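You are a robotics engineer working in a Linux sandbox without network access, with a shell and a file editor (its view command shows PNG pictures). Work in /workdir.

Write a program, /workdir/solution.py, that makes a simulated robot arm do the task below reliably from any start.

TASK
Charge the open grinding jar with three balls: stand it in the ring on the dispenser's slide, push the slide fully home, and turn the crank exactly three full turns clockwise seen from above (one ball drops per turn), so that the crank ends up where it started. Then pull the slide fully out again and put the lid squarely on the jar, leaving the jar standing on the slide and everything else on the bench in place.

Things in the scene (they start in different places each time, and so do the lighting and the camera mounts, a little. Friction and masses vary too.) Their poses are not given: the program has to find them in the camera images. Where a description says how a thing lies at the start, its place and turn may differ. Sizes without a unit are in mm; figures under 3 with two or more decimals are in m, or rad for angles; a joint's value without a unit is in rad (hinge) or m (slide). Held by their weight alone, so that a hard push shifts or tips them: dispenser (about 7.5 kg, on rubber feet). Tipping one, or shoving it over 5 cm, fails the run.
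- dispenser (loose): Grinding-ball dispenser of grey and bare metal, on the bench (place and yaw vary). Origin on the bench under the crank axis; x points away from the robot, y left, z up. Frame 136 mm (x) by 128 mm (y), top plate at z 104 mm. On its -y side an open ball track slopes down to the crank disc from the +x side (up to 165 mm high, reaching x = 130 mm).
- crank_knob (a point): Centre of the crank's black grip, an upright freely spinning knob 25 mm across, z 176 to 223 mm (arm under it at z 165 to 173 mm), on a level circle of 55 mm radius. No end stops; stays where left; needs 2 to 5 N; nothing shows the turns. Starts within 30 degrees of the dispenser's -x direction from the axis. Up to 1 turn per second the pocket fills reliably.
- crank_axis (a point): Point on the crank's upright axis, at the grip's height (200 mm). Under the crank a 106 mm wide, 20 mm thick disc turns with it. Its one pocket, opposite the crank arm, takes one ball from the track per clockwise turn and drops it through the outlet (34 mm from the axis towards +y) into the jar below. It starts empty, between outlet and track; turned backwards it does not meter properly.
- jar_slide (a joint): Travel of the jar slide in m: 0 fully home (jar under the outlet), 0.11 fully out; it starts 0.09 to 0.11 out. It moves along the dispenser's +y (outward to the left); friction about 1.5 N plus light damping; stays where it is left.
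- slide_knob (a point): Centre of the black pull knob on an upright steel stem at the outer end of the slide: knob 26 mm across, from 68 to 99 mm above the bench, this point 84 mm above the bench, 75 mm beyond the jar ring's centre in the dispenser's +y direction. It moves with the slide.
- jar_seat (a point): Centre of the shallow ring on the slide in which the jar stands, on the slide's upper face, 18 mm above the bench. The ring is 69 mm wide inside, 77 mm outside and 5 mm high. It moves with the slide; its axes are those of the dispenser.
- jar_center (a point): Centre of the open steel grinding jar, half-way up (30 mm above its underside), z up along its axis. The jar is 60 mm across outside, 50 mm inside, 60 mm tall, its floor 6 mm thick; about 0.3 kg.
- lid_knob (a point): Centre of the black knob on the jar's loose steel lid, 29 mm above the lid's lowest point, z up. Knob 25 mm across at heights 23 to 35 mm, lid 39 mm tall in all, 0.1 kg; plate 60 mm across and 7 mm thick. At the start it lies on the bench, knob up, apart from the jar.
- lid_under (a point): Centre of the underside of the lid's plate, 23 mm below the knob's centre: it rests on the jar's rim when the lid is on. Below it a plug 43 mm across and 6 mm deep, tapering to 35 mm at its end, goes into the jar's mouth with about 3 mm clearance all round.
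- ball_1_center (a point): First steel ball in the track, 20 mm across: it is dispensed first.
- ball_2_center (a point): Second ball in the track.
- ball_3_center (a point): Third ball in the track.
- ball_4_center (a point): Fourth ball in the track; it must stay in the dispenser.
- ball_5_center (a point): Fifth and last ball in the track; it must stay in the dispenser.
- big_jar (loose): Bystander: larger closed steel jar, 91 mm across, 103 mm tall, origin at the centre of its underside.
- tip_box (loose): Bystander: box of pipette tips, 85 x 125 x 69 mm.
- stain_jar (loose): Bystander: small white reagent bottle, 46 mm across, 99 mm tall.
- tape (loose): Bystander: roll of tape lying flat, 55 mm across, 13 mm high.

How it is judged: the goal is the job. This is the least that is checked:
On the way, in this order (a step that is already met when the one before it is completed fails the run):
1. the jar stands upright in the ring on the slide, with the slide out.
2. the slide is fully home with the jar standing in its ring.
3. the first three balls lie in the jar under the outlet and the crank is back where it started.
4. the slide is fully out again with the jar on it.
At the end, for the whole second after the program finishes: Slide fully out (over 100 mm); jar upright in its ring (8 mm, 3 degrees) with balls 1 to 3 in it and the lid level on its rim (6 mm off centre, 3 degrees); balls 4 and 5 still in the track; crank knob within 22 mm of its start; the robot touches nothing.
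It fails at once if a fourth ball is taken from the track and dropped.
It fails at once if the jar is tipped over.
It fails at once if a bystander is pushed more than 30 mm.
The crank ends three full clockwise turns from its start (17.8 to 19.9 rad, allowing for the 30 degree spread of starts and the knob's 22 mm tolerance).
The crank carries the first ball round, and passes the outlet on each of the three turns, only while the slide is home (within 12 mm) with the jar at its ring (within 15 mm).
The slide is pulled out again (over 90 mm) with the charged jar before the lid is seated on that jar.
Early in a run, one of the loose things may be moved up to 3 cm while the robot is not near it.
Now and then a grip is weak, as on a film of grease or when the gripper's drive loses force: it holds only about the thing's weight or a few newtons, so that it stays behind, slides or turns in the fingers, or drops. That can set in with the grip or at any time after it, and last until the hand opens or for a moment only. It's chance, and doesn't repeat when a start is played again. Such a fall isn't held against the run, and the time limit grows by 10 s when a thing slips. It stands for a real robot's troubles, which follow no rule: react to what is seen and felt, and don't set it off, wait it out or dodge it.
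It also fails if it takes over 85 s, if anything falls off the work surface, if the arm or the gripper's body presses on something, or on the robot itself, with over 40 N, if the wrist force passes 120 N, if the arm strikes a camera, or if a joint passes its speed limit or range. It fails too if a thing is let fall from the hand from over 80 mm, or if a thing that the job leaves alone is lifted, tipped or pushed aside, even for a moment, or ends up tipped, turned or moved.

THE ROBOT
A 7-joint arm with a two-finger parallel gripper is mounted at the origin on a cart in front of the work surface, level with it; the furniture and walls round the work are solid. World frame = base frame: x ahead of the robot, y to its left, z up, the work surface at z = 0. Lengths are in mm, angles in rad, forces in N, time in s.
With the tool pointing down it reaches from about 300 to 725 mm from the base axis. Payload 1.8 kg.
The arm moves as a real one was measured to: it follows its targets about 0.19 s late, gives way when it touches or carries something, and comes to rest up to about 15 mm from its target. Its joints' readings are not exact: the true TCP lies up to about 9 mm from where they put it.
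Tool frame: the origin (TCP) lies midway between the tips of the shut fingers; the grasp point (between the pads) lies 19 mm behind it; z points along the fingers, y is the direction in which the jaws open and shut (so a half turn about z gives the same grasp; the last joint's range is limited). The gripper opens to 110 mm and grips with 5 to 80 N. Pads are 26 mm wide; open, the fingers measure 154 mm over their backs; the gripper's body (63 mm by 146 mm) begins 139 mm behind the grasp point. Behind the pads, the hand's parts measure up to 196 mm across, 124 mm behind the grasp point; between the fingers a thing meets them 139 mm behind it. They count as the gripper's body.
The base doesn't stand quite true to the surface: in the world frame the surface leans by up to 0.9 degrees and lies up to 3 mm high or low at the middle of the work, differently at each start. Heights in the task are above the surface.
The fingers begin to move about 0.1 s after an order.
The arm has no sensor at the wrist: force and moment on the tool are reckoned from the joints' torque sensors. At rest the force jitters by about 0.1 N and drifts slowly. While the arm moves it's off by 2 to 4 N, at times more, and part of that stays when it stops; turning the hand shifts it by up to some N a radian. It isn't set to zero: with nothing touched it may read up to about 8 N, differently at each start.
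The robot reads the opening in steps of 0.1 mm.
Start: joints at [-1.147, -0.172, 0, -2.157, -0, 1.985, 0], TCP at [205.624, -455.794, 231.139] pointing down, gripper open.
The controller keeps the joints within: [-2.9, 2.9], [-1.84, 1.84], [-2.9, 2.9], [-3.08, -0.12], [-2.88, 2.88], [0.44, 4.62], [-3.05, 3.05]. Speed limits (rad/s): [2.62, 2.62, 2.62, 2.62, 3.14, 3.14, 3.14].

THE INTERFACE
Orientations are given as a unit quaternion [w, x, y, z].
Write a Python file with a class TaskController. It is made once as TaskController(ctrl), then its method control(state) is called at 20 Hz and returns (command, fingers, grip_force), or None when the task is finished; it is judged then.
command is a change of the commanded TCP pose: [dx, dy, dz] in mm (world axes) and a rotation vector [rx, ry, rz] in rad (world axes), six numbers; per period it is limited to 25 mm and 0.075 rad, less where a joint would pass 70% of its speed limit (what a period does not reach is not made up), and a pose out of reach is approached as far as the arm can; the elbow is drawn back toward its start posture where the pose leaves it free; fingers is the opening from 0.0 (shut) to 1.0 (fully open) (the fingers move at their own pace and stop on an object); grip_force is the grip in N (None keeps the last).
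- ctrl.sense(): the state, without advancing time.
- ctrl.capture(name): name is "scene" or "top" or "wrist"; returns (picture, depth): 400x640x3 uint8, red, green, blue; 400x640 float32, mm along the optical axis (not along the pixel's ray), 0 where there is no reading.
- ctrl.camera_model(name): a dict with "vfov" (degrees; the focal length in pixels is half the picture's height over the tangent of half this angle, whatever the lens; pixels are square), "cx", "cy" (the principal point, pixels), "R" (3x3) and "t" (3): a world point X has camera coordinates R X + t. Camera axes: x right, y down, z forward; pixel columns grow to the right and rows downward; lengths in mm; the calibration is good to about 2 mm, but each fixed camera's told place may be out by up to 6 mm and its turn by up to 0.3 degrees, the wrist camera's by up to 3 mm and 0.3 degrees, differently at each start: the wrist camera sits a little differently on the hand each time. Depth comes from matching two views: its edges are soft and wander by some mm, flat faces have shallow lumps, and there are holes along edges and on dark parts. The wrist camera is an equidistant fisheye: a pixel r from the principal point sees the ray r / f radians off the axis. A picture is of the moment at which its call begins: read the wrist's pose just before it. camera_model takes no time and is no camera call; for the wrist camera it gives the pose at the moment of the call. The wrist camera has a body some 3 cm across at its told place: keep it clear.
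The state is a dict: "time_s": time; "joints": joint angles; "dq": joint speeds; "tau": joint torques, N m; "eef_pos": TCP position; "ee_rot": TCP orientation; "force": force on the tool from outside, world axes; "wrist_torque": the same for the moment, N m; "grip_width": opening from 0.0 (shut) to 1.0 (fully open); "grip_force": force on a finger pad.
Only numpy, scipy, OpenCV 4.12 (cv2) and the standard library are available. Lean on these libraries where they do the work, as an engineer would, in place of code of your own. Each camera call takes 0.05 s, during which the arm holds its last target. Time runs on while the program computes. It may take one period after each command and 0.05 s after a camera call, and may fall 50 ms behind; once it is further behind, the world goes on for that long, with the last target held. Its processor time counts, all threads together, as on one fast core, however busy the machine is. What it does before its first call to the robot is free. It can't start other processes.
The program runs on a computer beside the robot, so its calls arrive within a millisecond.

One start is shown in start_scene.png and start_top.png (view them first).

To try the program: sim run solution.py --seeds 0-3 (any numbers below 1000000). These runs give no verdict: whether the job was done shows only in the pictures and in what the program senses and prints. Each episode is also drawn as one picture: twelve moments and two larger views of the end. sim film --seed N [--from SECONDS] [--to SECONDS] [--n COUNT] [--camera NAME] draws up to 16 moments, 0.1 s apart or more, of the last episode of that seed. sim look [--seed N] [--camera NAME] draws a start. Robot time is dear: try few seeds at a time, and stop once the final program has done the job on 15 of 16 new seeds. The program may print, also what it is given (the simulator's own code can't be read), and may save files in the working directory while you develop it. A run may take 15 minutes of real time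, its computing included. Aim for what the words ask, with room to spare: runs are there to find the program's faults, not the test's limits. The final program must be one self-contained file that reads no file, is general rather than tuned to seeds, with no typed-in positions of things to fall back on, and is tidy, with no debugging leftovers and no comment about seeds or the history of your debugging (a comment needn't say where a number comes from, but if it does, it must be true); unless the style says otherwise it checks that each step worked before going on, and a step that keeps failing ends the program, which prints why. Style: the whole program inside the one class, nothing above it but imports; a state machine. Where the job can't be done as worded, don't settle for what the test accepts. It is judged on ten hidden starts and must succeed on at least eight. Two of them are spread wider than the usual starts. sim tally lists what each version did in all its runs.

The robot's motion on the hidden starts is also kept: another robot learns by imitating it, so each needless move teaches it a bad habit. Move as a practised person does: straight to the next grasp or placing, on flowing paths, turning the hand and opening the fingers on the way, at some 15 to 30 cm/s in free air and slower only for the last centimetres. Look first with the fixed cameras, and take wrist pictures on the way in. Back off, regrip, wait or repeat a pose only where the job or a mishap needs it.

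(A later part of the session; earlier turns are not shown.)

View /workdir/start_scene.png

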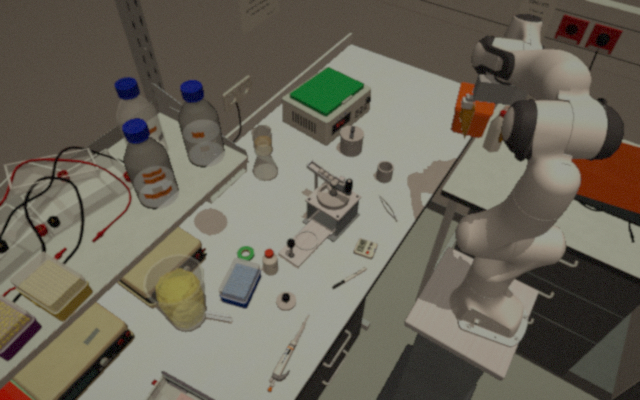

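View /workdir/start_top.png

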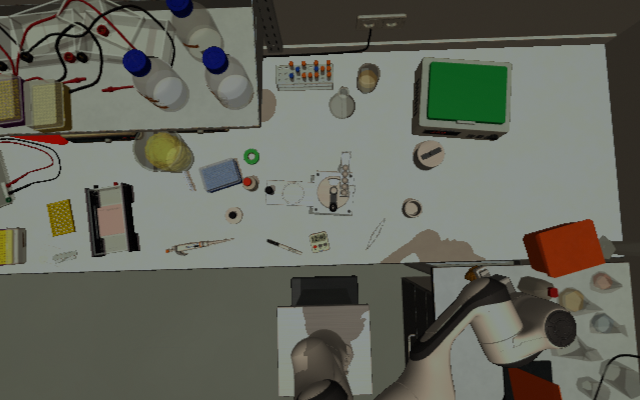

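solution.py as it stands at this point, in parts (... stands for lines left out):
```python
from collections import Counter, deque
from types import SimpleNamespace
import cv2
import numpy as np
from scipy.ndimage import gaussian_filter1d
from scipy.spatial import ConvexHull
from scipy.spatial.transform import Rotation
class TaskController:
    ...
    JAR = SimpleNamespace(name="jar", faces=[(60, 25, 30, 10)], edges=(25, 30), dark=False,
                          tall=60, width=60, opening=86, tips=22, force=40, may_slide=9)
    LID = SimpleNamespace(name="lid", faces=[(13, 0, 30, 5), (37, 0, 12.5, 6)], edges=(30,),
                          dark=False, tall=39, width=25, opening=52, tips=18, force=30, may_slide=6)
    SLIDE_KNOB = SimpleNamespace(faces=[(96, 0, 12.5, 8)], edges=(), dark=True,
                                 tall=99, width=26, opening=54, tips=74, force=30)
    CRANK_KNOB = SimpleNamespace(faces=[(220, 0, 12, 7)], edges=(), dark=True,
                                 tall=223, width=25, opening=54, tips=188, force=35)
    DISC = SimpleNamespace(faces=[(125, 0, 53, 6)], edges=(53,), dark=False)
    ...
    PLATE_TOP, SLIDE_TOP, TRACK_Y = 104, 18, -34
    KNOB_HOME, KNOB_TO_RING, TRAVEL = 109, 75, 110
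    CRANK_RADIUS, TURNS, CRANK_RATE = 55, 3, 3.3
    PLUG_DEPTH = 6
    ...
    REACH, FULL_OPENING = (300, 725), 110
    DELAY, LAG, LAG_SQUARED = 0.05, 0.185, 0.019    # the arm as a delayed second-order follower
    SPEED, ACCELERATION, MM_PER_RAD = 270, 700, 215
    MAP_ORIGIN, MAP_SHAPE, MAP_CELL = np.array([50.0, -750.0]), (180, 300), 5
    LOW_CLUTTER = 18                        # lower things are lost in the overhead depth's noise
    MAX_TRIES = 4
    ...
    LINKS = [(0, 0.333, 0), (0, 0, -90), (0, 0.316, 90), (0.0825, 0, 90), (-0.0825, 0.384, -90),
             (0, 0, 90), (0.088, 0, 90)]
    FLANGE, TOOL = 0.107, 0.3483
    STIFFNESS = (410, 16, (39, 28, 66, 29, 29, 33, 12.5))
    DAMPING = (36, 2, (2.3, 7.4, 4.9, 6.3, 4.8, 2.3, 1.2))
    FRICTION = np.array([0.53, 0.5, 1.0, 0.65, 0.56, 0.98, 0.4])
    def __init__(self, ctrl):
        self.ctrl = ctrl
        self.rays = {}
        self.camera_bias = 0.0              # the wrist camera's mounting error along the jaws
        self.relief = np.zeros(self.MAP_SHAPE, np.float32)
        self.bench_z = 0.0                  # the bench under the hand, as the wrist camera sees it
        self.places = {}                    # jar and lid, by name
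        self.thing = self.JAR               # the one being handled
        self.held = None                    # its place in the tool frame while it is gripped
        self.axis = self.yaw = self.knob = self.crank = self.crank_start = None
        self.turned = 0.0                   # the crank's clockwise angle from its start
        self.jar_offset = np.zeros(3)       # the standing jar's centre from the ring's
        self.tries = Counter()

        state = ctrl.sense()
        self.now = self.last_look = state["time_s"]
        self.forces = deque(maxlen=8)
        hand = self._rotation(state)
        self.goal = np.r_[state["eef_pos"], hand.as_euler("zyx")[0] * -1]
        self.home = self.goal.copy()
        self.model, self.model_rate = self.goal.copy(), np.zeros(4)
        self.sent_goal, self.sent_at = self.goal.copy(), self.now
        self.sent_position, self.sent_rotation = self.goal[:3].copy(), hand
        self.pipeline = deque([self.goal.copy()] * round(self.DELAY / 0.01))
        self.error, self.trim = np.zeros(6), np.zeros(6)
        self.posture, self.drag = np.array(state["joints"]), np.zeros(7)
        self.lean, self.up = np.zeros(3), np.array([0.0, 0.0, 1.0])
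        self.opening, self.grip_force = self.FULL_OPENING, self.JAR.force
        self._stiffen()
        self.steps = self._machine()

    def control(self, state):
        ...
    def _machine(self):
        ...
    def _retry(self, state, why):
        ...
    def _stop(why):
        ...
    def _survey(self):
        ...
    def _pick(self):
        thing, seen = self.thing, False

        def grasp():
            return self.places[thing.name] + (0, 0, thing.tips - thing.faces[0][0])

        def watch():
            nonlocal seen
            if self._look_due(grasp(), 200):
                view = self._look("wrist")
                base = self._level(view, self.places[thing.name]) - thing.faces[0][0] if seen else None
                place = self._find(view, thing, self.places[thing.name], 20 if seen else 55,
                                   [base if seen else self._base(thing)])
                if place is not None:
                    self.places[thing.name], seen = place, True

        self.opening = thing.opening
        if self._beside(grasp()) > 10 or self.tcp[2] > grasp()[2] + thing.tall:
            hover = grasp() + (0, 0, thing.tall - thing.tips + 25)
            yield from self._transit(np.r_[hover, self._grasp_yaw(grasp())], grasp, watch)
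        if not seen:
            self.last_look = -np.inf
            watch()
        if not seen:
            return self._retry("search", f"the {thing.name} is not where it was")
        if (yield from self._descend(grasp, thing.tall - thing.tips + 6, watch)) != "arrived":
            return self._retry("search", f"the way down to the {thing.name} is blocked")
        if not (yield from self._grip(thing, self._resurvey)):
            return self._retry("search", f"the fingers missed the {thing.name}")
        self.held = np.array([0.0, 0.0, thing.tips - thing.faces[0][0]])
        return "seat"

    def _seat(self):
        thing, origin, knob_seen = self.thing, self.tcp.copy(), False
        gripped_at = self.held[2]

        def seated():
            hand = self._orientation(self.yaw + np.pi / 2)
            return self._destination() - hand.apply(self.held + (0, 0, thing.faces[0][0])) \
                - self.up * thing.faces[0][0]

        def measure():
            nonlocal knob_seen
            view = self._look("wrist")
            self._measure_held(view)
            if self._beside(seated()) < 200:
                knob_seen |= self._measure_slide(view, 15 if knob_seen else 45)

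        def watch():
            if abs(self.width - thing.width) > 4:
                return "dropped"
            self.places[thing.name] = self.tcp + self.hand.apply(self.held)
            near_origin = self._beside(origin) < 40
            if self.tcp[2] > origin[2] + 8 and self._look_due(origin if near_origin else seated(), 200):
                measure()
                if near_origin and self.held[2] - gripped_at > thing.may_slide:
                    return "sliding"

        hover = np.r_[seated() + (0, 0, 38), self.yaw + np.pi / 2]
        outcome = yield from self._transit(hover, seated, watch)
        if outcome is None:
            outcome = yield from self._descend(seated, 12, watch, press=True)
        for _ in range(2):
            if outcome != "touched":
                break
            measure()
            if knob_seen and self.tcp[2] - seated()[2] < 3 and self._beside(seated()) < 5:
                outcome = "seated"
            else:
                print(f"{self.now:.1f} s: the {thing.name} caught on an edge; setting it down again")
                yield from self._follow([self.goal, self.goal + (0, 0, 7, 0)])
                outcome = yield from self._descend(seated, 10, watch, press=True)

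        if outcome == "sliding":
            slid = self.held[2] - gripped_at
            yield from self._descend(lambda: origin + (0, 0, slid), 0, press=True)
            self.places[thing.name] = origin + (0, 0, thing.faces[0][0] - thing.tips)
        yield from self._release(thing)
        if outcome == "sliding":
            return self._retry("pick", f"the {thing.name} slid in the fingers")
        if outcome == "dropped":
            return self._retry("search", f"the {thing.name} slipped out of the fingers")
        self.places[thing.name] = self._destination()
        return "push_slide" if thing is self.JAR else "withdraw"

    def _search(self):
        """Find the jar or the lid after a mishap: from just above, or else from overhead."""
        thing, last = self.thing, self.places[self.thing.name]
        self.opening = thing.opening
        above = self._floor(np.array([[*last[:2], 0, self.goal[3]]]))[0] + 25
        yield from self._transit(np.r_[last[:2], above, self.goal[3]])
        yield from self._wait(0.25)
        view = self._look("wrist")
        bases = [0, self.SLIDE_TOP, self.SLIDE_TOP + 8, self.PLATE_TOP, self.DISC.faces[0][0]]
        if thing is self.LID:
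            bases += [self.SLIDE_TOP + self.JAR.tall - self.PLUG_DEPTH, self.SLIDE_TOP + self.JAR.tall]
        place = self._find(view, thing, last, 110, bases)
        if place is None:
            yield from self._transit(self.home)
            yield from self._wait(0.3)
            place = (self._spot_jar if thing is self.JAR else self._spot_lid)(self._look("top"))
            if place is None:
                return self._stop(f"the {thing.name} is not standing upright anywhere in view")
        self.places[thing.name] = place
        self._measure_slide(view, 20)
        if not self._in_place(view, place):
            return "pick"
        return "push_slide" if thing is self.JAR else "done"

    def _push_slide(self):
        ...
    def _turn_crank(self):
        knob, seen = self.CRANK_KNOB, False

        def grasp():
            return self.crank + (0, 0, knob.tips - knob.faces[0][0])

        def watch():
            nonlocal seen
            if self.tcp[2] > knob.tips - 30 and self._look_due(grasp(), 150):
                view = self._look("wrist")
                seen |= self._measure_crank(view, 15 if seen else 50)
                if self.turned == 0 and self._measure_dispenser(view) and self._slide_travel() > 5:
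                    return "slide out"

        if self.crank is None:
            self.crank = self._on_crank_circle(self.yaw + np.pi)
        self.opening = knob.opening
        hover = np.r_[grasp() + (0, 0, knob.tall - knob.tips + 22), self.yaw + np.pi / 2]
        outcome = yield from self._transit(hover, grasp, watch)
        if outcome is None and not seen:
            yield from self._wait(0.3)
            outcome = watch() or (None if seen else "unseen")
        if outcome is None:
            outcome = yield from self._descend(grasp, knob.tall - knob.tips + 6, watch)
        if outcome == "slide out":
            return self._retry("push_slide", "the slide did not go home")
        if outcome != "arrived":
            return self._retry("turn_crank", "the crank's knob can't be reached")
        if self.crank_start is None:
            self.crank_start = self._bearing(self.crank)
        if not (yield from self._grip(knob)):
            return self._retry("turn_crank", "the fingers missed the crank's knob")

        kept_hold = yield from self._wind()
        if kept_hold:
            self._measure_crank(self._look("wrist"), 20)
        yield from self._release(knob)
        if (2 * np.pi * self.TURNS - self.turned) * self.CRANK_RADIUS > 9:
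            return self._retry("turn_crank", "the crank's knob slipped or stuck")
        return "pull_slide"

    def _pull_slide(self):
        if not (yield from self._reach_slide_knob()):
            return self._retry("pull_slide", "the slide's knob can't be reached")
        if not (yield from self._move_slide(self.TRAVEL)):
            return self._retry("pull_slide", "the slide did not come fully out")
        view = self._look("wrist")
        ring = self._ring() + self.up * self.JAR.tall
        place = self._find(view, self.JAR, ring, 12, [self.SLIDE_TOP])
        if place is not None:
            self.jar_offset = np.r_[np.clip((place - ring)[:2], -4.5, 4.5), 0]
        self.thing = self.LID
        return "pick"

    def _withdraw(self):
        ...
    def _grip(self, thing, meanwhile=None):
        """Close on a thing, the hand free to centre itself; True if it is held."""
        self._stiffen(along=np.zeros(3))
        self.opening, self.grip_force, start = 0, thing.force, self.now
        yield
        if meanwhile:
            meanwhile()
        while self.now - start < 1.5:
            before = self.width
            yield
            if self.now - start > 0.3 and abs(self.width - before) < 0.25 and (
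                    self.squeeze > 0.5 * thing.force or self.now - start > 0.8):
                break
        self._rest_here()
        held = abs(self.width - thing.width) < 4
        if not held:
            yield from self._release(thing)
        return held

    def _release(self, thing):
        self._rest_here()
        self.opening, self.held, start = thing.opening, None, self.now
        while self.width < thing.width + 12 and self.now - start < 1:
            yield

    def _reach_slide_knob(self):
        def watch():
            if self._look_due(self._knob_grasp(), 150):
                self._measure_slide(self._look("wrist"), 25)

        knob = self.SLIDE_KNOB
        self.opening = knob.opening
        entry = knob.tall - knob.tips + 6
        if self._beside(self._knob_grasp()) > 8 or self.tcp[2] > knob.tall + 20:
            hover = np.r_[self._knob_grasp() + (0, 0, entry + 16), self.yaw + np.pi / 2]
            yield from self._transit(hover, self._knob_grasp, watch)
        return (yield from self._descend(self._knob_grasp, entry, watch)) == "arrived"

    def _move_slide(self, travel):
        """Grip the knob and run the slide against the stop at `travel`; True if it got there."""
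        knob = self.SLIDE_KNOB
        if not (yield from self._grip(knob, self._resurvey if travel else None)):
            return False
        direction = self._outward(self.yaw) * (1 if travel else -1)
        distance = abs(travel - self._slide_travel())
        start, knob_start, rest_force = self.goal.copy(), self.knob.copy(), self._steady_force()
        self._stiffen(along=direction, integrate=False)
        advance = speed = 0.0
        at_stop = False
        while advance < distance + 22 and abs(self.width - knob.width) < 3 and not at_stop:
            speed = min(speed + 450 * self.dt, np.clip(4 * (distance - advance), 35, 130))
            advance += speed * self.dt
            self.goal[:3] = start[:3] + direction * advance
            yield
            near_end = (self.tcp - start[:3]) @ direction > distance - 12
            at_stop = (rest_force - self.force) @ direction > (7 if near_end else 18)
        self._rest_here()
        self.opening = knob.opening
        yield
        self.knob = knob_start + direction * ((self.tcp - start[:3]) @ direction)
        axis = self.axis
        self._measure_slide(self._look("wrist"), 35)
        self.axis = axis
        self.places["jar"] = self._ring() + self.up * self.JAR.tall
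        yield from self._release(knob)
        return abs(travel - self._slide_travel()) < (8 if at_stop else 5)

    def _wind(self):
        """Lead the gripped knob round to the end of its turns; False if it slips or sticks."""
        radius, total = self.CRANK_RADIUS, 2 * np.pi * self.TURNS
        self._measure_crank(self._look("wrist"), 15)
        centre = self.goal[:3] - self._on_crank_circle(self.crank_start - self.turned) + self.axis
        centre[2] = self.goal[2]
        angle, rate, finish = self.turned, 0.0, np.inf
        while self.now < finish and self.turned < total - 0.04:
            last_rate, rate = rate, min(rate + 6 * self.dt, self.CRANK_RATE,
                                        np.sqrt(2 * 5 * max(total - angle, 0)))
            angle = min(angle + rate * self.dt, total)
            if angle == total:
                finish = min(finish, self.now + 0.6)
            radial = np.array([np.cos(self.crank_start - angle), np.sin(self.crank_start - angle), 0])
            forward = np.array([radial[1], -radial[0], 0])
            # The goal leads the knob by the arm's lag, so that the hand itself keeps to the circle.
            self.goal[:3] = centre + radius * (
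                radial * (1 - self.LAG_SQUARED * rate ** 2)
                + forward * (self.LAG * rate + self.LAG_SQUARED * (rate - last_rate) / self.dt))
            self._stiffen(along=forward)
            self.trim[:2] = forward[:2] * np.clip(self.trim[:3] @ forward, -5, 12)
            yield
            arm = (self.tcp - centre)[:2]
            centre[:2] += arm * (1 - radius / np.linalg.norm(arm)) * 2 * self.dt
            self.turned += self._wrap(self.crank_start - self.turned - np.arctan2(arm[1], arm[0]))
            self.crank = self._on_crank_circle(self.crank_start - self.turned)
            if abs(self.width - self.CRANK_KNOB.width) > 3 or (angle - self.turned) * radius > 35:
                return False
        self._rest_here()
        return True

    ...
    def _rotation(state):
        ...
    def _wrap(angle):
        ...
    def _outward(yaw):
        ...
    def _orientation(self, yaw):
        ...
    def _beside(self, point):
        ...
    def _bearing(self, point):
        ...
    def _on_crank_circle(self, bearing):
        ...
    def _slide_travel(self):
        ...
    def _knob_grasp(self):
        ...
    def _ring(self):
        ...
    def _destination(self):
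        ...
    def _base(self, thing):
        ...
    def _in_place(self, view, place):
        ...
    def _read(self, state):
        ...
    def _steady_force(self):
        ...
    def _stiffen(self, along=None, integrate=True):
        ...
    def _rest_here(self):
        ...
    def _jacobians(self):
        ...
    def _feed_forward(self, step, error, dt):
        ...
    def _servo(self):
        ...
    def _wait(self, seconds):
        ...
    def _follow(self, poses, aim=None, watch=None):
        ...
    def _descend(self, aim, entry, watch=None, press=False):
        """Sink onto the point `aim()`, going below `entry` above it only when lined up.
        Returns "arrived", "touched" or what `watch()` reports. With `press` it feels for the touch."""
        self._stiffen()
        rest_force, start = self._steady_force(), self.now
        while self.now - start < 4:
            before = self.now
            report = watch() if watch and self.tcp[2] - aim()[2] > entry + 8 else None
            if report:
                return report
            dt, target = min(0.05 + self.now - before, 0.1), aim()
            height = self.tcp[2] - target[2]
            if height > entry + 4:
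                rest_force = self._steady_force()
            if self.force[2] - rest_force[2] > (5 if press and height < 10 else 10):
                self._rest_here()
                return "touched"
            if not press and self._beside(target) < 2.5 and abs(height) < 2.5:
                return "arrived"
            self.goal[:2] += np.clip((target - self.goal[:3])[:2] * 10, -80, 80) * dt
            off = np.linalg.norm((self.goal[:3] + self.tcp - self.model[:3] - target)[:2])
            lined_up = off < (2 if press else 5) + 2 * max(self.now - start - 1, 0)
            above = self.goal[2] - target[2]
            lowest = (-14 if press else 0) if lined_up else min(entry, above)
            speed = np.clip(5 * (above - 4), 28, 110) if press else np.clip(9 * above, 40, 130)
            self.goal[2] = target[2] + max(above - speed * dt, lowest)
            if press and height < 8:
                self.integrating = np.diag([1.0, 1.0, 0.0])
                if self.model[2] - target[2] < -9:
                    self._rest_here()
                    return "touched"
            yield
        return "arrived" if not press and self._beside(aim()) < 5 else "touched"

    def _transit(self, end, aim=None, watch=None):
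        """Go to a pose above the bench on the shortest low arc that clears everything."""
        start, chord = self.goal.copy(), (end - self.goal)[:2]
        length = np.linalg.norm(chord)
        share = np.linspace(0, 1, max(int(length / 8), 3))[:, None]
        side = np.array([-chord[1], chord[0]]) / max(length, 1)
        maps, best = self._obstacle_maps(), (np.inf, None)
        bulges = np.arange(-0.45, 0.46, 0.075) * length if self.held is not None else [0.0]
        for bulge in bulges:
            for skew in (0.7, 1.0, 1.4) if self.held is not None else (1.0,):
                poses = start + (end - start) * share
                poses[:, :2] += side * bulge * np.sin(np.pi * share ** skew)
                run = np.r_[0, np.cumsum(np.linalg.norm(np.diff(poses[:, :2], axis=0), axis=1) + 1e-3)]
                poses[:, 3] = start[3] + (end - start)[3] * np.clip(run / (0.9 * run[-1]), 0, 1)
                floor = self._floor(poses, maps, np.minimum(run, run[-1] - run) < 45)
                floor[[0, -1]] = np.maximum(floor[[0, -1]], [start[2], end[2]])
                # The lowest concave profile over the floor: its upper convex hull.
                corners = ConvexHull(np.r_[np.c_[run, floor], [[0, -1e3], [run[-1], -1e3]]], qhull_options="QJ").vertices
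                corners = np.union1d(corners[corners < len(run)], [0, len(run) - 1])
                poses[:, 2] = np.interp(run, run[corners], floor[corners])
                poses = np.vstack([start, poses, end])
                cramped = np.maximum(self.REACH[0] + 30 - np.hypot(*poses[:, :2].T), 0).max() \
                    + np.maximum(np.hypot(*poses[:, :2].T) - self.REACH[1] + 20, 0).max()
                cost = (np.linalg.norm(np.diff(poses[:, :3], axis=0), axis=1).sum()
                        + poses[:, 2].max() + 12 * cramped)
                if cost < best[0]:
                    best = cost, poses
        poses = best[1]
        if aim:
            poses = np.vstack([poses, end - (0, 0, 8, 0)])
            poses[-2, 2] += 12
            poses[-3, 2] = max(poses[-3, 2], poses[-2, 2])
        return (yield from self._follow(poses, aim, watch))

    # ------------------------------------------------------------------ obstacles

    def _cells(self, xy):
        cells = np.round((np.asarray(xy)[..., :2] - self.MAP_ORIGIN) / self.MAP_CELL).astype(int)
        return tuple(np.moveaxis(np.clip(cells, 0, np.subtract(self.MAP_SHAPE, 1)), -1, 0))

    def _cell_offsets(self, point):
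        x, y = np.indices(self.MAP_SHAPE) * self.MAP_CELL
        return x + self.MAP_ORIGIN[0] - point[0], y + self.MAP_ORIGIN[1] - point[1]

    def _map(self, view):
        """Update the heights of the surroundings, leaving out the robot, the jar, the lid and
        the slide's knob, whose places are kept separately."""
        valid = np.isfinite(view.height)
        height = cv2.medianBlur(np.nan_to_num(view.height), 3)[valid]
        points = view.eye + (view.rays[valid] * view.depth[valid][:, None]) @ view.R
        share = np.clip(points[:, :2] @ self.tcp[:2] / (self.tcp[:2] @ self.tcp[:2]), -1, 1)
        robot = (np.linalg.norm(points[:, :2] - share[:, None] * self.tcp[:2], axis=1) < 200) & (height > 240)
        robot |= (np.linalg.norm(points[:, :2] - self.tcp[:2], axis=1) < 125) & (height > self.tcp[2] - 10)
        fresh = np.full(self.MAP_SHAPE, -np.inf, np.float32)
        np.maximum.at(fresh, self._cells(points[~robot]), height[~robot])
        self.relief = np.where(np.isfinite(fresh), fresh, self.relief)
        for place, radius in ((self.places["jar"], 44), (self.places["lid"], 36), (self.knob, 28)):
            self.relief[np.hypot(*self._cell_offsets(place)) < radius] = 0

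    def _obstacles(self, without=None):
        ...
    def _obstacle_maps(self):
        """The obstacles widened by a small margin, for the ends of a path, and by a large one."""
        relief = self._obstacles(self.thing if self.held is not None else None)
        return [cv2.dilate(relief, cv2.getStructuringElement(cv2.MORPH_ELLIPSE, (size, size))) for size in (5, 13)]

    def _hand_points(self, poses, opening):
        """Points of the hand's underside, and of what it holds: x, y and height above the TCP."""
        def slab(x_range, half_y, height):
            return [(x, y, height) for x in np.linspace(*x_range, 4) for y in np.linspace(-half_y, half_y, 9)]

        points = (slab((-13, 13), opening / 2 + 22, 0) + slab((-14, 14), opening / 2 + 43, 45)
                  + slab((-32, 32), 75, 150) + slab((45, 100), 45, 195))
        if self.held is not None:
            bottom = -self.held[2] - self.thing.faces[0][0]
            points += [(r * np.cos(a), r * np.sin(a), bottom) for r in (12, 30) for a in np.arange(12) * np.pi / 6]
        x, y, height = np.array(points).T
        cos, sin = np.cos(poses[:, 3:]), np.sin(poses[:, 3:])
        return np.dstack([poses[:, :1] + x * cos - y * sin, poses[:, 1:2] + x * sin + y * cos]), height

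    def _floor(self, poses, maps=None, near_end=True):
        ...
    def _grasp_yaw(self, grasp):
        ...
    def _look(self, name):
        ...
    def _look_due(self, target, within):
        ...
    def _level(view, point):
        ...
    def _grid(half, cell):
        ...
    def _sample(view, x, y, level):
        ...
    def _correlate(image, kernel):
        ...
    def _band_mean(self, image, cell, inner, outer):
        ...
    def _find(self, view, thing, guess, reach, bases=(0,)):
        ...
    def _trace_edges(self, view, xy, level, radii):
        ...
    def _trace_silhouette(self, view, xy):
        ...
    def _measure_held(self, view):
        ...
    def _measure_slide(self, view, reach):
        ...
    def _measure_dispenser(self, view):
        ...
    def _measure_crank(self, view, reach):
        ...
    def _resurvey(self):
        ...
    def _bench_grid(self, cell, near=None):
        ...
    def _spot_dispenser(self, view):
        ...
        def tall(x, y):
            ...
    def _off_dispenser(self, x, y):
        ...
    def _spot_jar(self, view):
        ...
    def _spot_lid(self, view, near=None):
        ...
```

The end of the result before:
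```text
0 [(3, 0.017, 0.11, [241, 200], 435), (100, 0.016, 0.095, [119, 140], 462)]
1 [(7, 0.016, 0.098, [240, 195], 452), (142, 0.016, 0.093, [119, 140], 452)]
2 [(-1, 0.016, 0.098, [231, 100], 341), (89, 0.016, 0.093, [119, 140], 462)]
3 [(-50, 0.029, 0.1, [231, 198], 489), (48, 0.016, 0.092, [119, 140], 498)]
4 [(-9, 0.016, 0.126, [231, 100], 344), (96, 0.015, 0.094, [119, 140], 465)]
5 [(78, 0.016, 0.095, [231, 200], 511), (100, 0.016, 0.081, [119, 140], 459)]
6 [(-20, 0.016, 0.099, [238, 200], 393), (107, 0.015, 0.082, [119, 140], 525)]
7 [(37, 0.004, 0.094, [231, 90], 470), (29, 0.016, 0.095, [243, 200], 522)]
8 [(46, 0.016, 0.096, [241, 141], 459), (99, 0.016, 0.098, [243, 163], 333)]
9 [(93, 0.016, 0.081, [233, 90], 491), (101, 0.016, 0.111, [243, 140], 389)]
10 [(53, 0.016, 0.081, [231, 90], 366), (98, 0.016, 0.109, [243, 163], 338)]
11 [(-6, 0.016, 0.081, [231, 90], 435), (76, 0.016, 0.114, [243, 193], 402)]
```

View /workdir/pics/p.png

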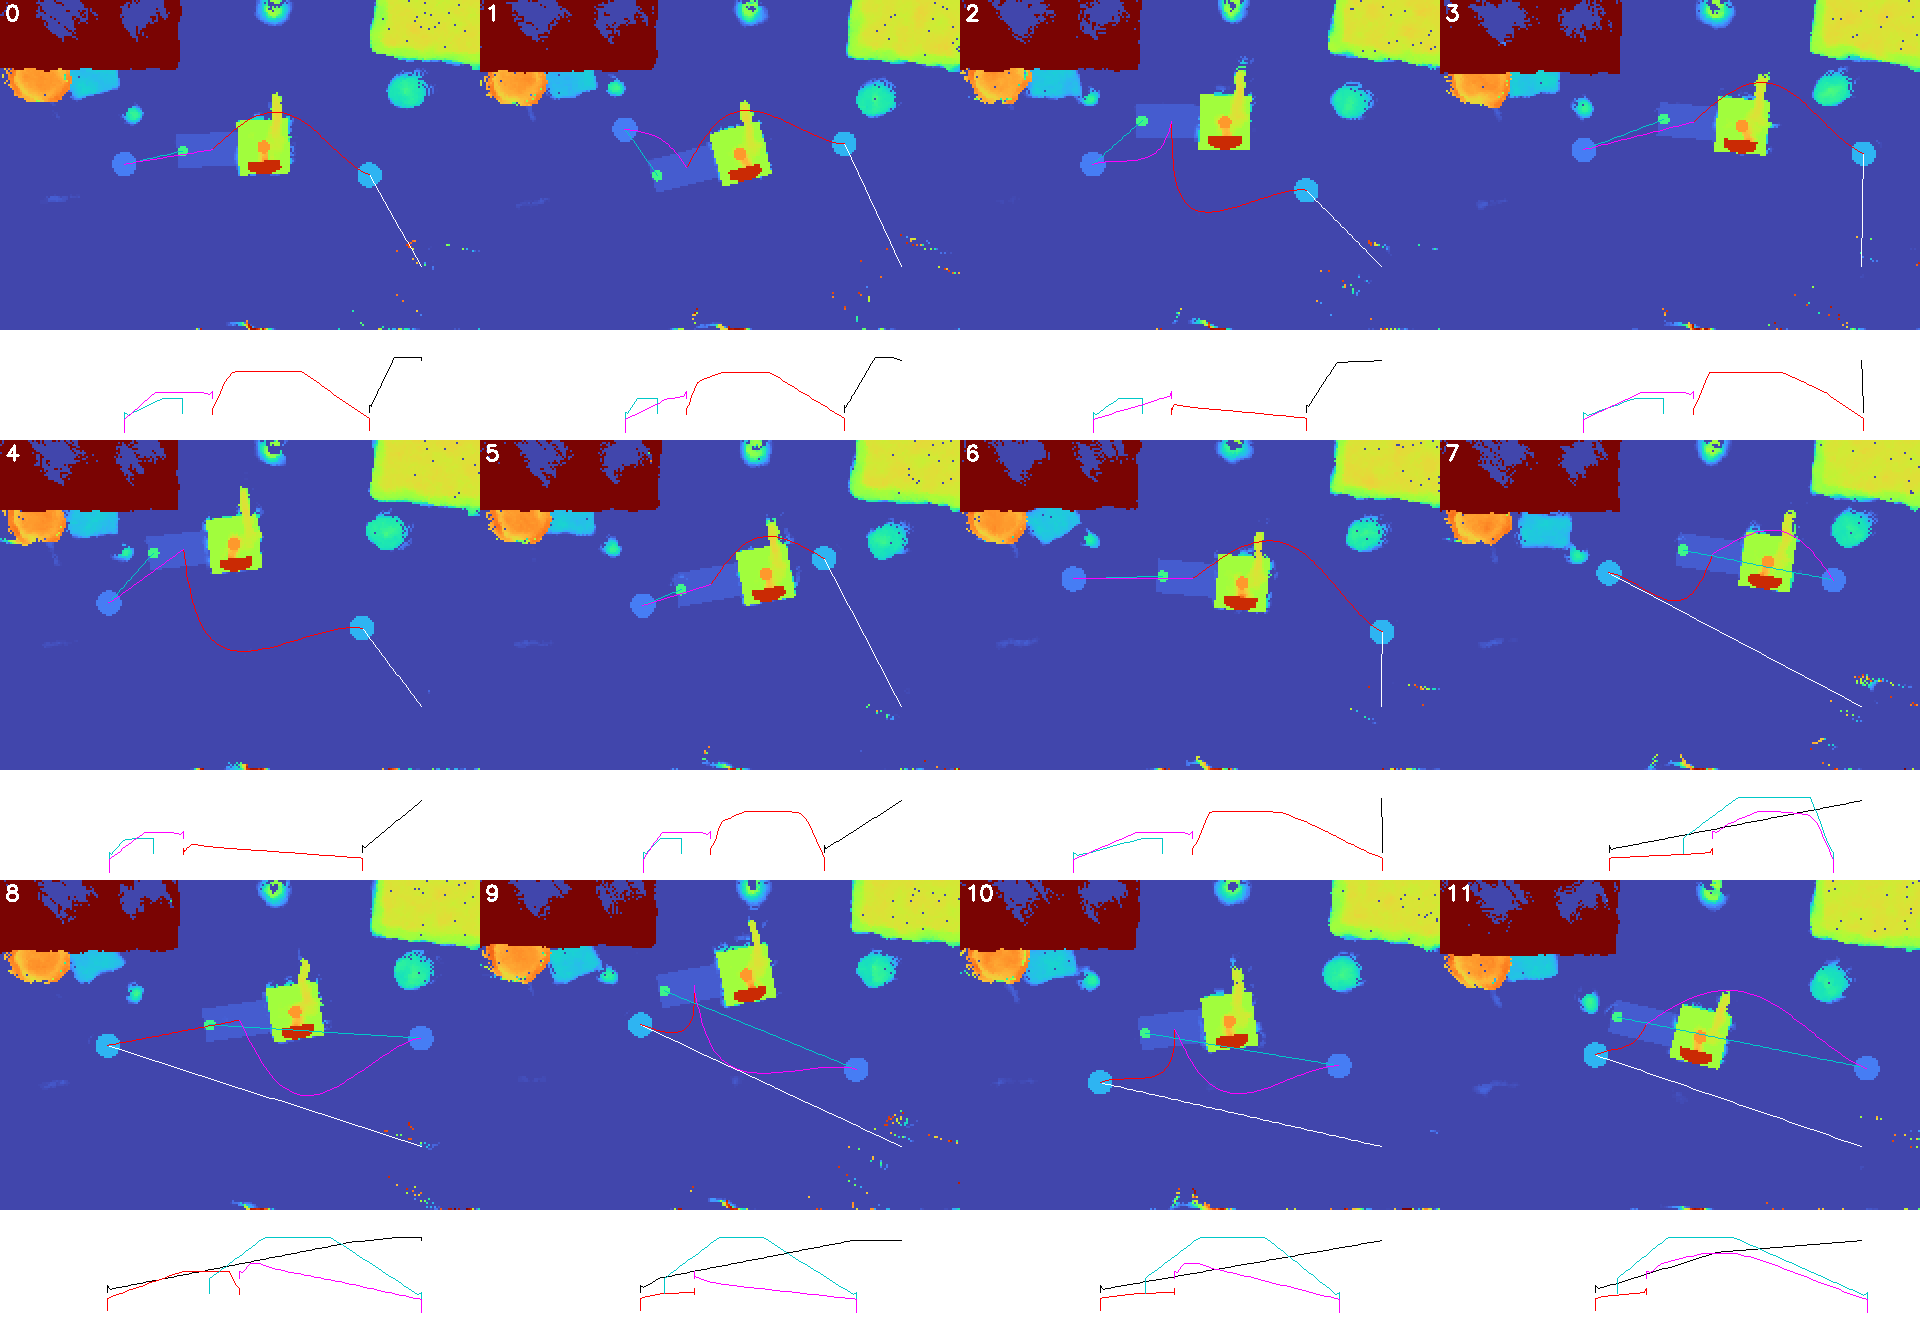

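```bash
cd /workdir; python3 - <<'E'
s=open('solution.py').read()
a=s.index('    def _transit');b=s.index('    # ------------------------------------------------------------------ obstacles')
s=s[:a]+'''    def _transit(self, end, aim=None, watch=None):
        """Go to a pose on the shortest arc that clears everything; a load is kept low, so that a
        slip does little harm. With an aim, the path ends sinking."""
        start, top = self.goal.copy(), end + (0, 0, 16 if aim else 0, 0)
        chord, maps = (end - start)[:2], self._obstacle_maps()
        side = np.array([-chord[1], chord[0]])

        def arcs(shapes, count):
            """Cubic Bezier curves, by their two sideways bulges and how late the hand turns."""
            first, second, late = np.transpose(shapes)[..., None, None]
            u = np.linspace(0, 1, count)[:, None]
            xy = start[:2] + (3 * u * (1 - u) ** 2 * (0.15 * chord + first * side)
                              + 3 * u * u * (1 - u) * (0.85 * chord + second * side) + u ** 3 * chord)
            steps = np.linalg.norm(np.diff(xy, axis=1, prepend=xy[:, :1]), axis=2) + 1e-3
            run = np.cumsum(steps, axis=1)
            turned = np.clip(run / (0.93 * run[:, -1:]), 0, 1) ** late[..., 0]
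            poses = np.dstack([xy, np.zeros_like(run), start[3] + (end - start)[3] * turned])
            near_end = np.minimum(run, run[:, -1:] - run) < 50
            floor = self._floor(poses.reshape(-1, 4), maps, near_end.ravel()).reshape(run.shape)
            floor[:, [0, -1]] = np.maximum(floor[:, [0, -1]], [start[2], top[2]])
            poses[..., 2] = floor
            return poses, run

        loaded = self.held is not None
        bulges = np.linspace(-0.7, 0.7, 11) if loaded else np.linspace(-0.15, 0.15, 3)
        shapes = [(a, b, late) for a in bulges for b in bulges for late in ((1, 2) if loaded else (1,))
                  if a * b > -1e-6]
        poses, run = arcs(shapes, 28)
        z, radius = poses[..., 2], np.linalg.norm(poses[..., :2], axis=2)
        z = np.minimum(np.maximum.accumulate(z, axis=1), np.maximum.accumulate(z[:, ::-1], axis=1)[:, ::-1])
        cramped = np.maximum(self.REACH[0] + 25 - radius, radius - self.REACH[1] + 20).clip(0).max(axis=1)
        cost = run[:, -1] + z.max(axis=1) + 2.5 * loaded * z.mean(axis=1) + 10 * cramped
        (poses,), (run,) = arcs([shapes[cost.argmin()]], max(int(run[cost.argmin(), -1] / 6), 3))

        # The lowest concave profile over the floor is its upper convex hull.
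        outline = np.r_[np.c_[run, poses[:, 2]], [[run[0], -1e3], [run[-1], -1e3]]]
        corners = ConvexHull(outline, qhull_options="QJ").vertices
        corners = np.union1d(corners[corners < len(run)], [0, len(run) - 1])
        poses[:, 2] = np.interp(run, run[corners], poses[corners, 2])
        return (yield from self._follow(np.vstack([start, poses, end]), aim, watch))

'''+s[b:]
s=s.replace("for size in (5, 13)]","for size in (5, 11)]")
s=s.replace('''        def slab(x_range, half_y, height):
            return [(x, y, height) for x in np.linspace(*x_range, 4) for y in np.linspace(-half_y, half_y, 9)]

        points = (slab((-13, 13), opening / 2 + 22, 0) + slab((-14, 14), opening / 2 + 43, 45)
                  + slab((-32, 32), 75, 150) + slab((45, 100), 45, 195))
''','''        def slab(xs, half_y, count, height):
            return [(x, y, height) for x in xs for y in np.linspace(-half_y, half_y, count)]

        points = (slab((-13, 13), opening / 2 + 22, 7, 0) + slab((-13, 13), opening / 2 + 32, 2, 40)
                  + slab((-14, 14), opening / 2 + 43, 2, 90) + slab((-32, 0, 32), 75, 6, 150)
                  + slab((60, 100), 45, 4, 195))
''')
s=s.replace("for r in (12, 30) for a in np.arange(12) * np.pi / 6]","for r, count in ((10, 3), (30, 10))\n                       for a in np.arange(count) * 2 * np.pi / count]")
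a=s.index('        valid = np.isfinite(view.height)\n        height = cv2.median');b=s.index('        self.relief = np.where(np.isfinite(fresh)')
s=s[:a]+'''        height = cv2.medianBlur(np.nan_to_num(view.height), 3)
        xy = view.eye[:2] + (view.rays * np.nan_to_num(view.depth)[..., None]) @ view.R[:, :2]
        share = np.clip(xy @ self.tcp[:2] / (self.tcp[:2] @ self.tcp[:2]), -1, 1)[..., None]
        robot = (np.linalg.norm(xy - share * self.tcp[:2], axis=2) < 200) & (height > 240)
        robot |= (np.linalg.norm(xy - self.tcp[:2], axis=2) < 110) & (height > max(self.tcp[2], 110))
        usable = np.isfinite(view.height) & (cv2.dilate(robot.astype(np.uint8), np.ones((13, 13))) == 0)
        fresh = np.full(self.MAP_SHAPE, -np.inf, np.float32)
        np.maximum.at(fresh, self._cells(xy[usable]), height[usable])
'''+s[b:]
s=s.replace("hover = grasp() + (0, 0, thing.tall - thing.tips + 25)","hover = grasp() + (0, 0, thing.tall - thing.tips + 16)")
s=s.replace("hover = np.r_[seated() + (0, 0, 38)","hover = np.r_[seated() + (0, 0, 26)")
s=s.replace("(0, 0, knob.tall - knob.tips + 22)","(0, 0, knob.tall - knob.tips + 16)")
s=s.replace("(0, 0, entry + 16)","(0, 0, entry + 10)")
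s=s.replace("if abs(self.width - thing.width) > 4:\n                return \"dropped\"","if self._grip_lost():\n                return \"dropped\"")
s=s.replace("held = abs(self.width - thing.width) < 4\n","self.gripped_width = self.width\n        held = -8 < self.width - thing.width < 3\n")
s=s.replace("abs(self.width - knob.width) < 3 and not at_stop","not self._grip_lost() and not at_stop")
s=s.replace("abs(self.width - self.CRANK_KNOB.width) > 3 or","self._grip_lost() or")
s=s.replace("    def _release(self","    def _grip_lost(self):\n        return abs(self.width - self.gripped_width) > 4\n\n    def _release(self")
s=s.replace("        self.axis = self.yaw = self.knob","        self.gripped_width = 0.0\n        self.axis = self.yaw = self.knob")
s=s.replace('''        self._rest_here()
        self.opening = knob.opening
        yield
        self.knob = knob_start''','''        yield from self._release(knob)
        self.knob = knob_start''')
s=s.replace('''self.JAR.tall
        yield from self._release(knob)
        return abs(travel''','''self.JAR.tall
        return abs(travel''')
s=s.replace("report = watch() if watch and self.tcp[2] - aim()[2] > entry + 8 else None","report = watch() if watch and self.tcp[2] - aim()[2] > 18 else None")
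s=s.replace("off < (2 if press else 5)","off < (2.5 if press else 8)")
open('solution.py','w').write(s)
E
sed -i 's/th.tips+25/th.tips+16/; s/+38)/+26)/' dev/plan.py; python3 dev/plan.py "range(16)"
```

View /workdir/pics/p.png

```text
0 [(3, 0.004, 0.01, [231, 167], 322), (93, 0.004, 0.011, [119, 132], 409)]
1 [(14, 0.004, 0.012, [231, 203], 322), (134, 0.004, 0.011, [119, 132], 452)]
2 [(-1, 0.004, 0.012, [231, 105], 372), (89, 0.004, 0.011, [119, 132], 460)]
3 [(-50, 0.004, 0.011, [231, 222], 489), (48, 0.004, 0.011, [119, 132], 489)]
4 [(-9, 0.004, 0.012, [231, 82], 375), (96, 0.004, 0.011, [119, 132], 464)]
5 [(78, 0.004, 0.011, [231, 222], 511), (100, 0.004, 0.01, [119, 132], 413)]
6 [(-20, 0.004, 0.011, [231, 203], 331), (100, 0.004, 0.011, [119, 132], 451)]
7 [(37, 0.004, 0.013, [231, 82], 494), (37, 0.004, 0.011, [243, 163], 410)]
8 [(46, 0.004, 0.011, [231, 82], 398), (99, 0.004, 0.01, [243, 132], 366)]
9 [(93, 0.004, 0.01, [231, 82], 487), (101, 0.004, 0.01, [119, 132], 391)]
10 [(53, 0.004, 0.01, [231, 82], 365), (98, 0.004, 0.009, [243, 132], 341)]
11 [(-6, 0.004, 0.01, [231, 82], 435), (76, 0.004, 0.01, [203, 200], 402)]
12 [(41, 0.004, 0.01, [231, 119], 440), (19, 0.004, 0.01, [243, 163], 412)]
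13 [(53, 0.005, 0.013, [231, 82], 411), (91, 0.004, 0.011, [243, 163], 413)]
14 [(41, 0.004, 0.012, [231, 82], 445), (93, 0.004, 0.012, [243, 132], 369)]
15 [(-2, 0.004, 0.011, [231, 289], 431), (95, 0.005, 0.011, [119, 229], 477)]
```

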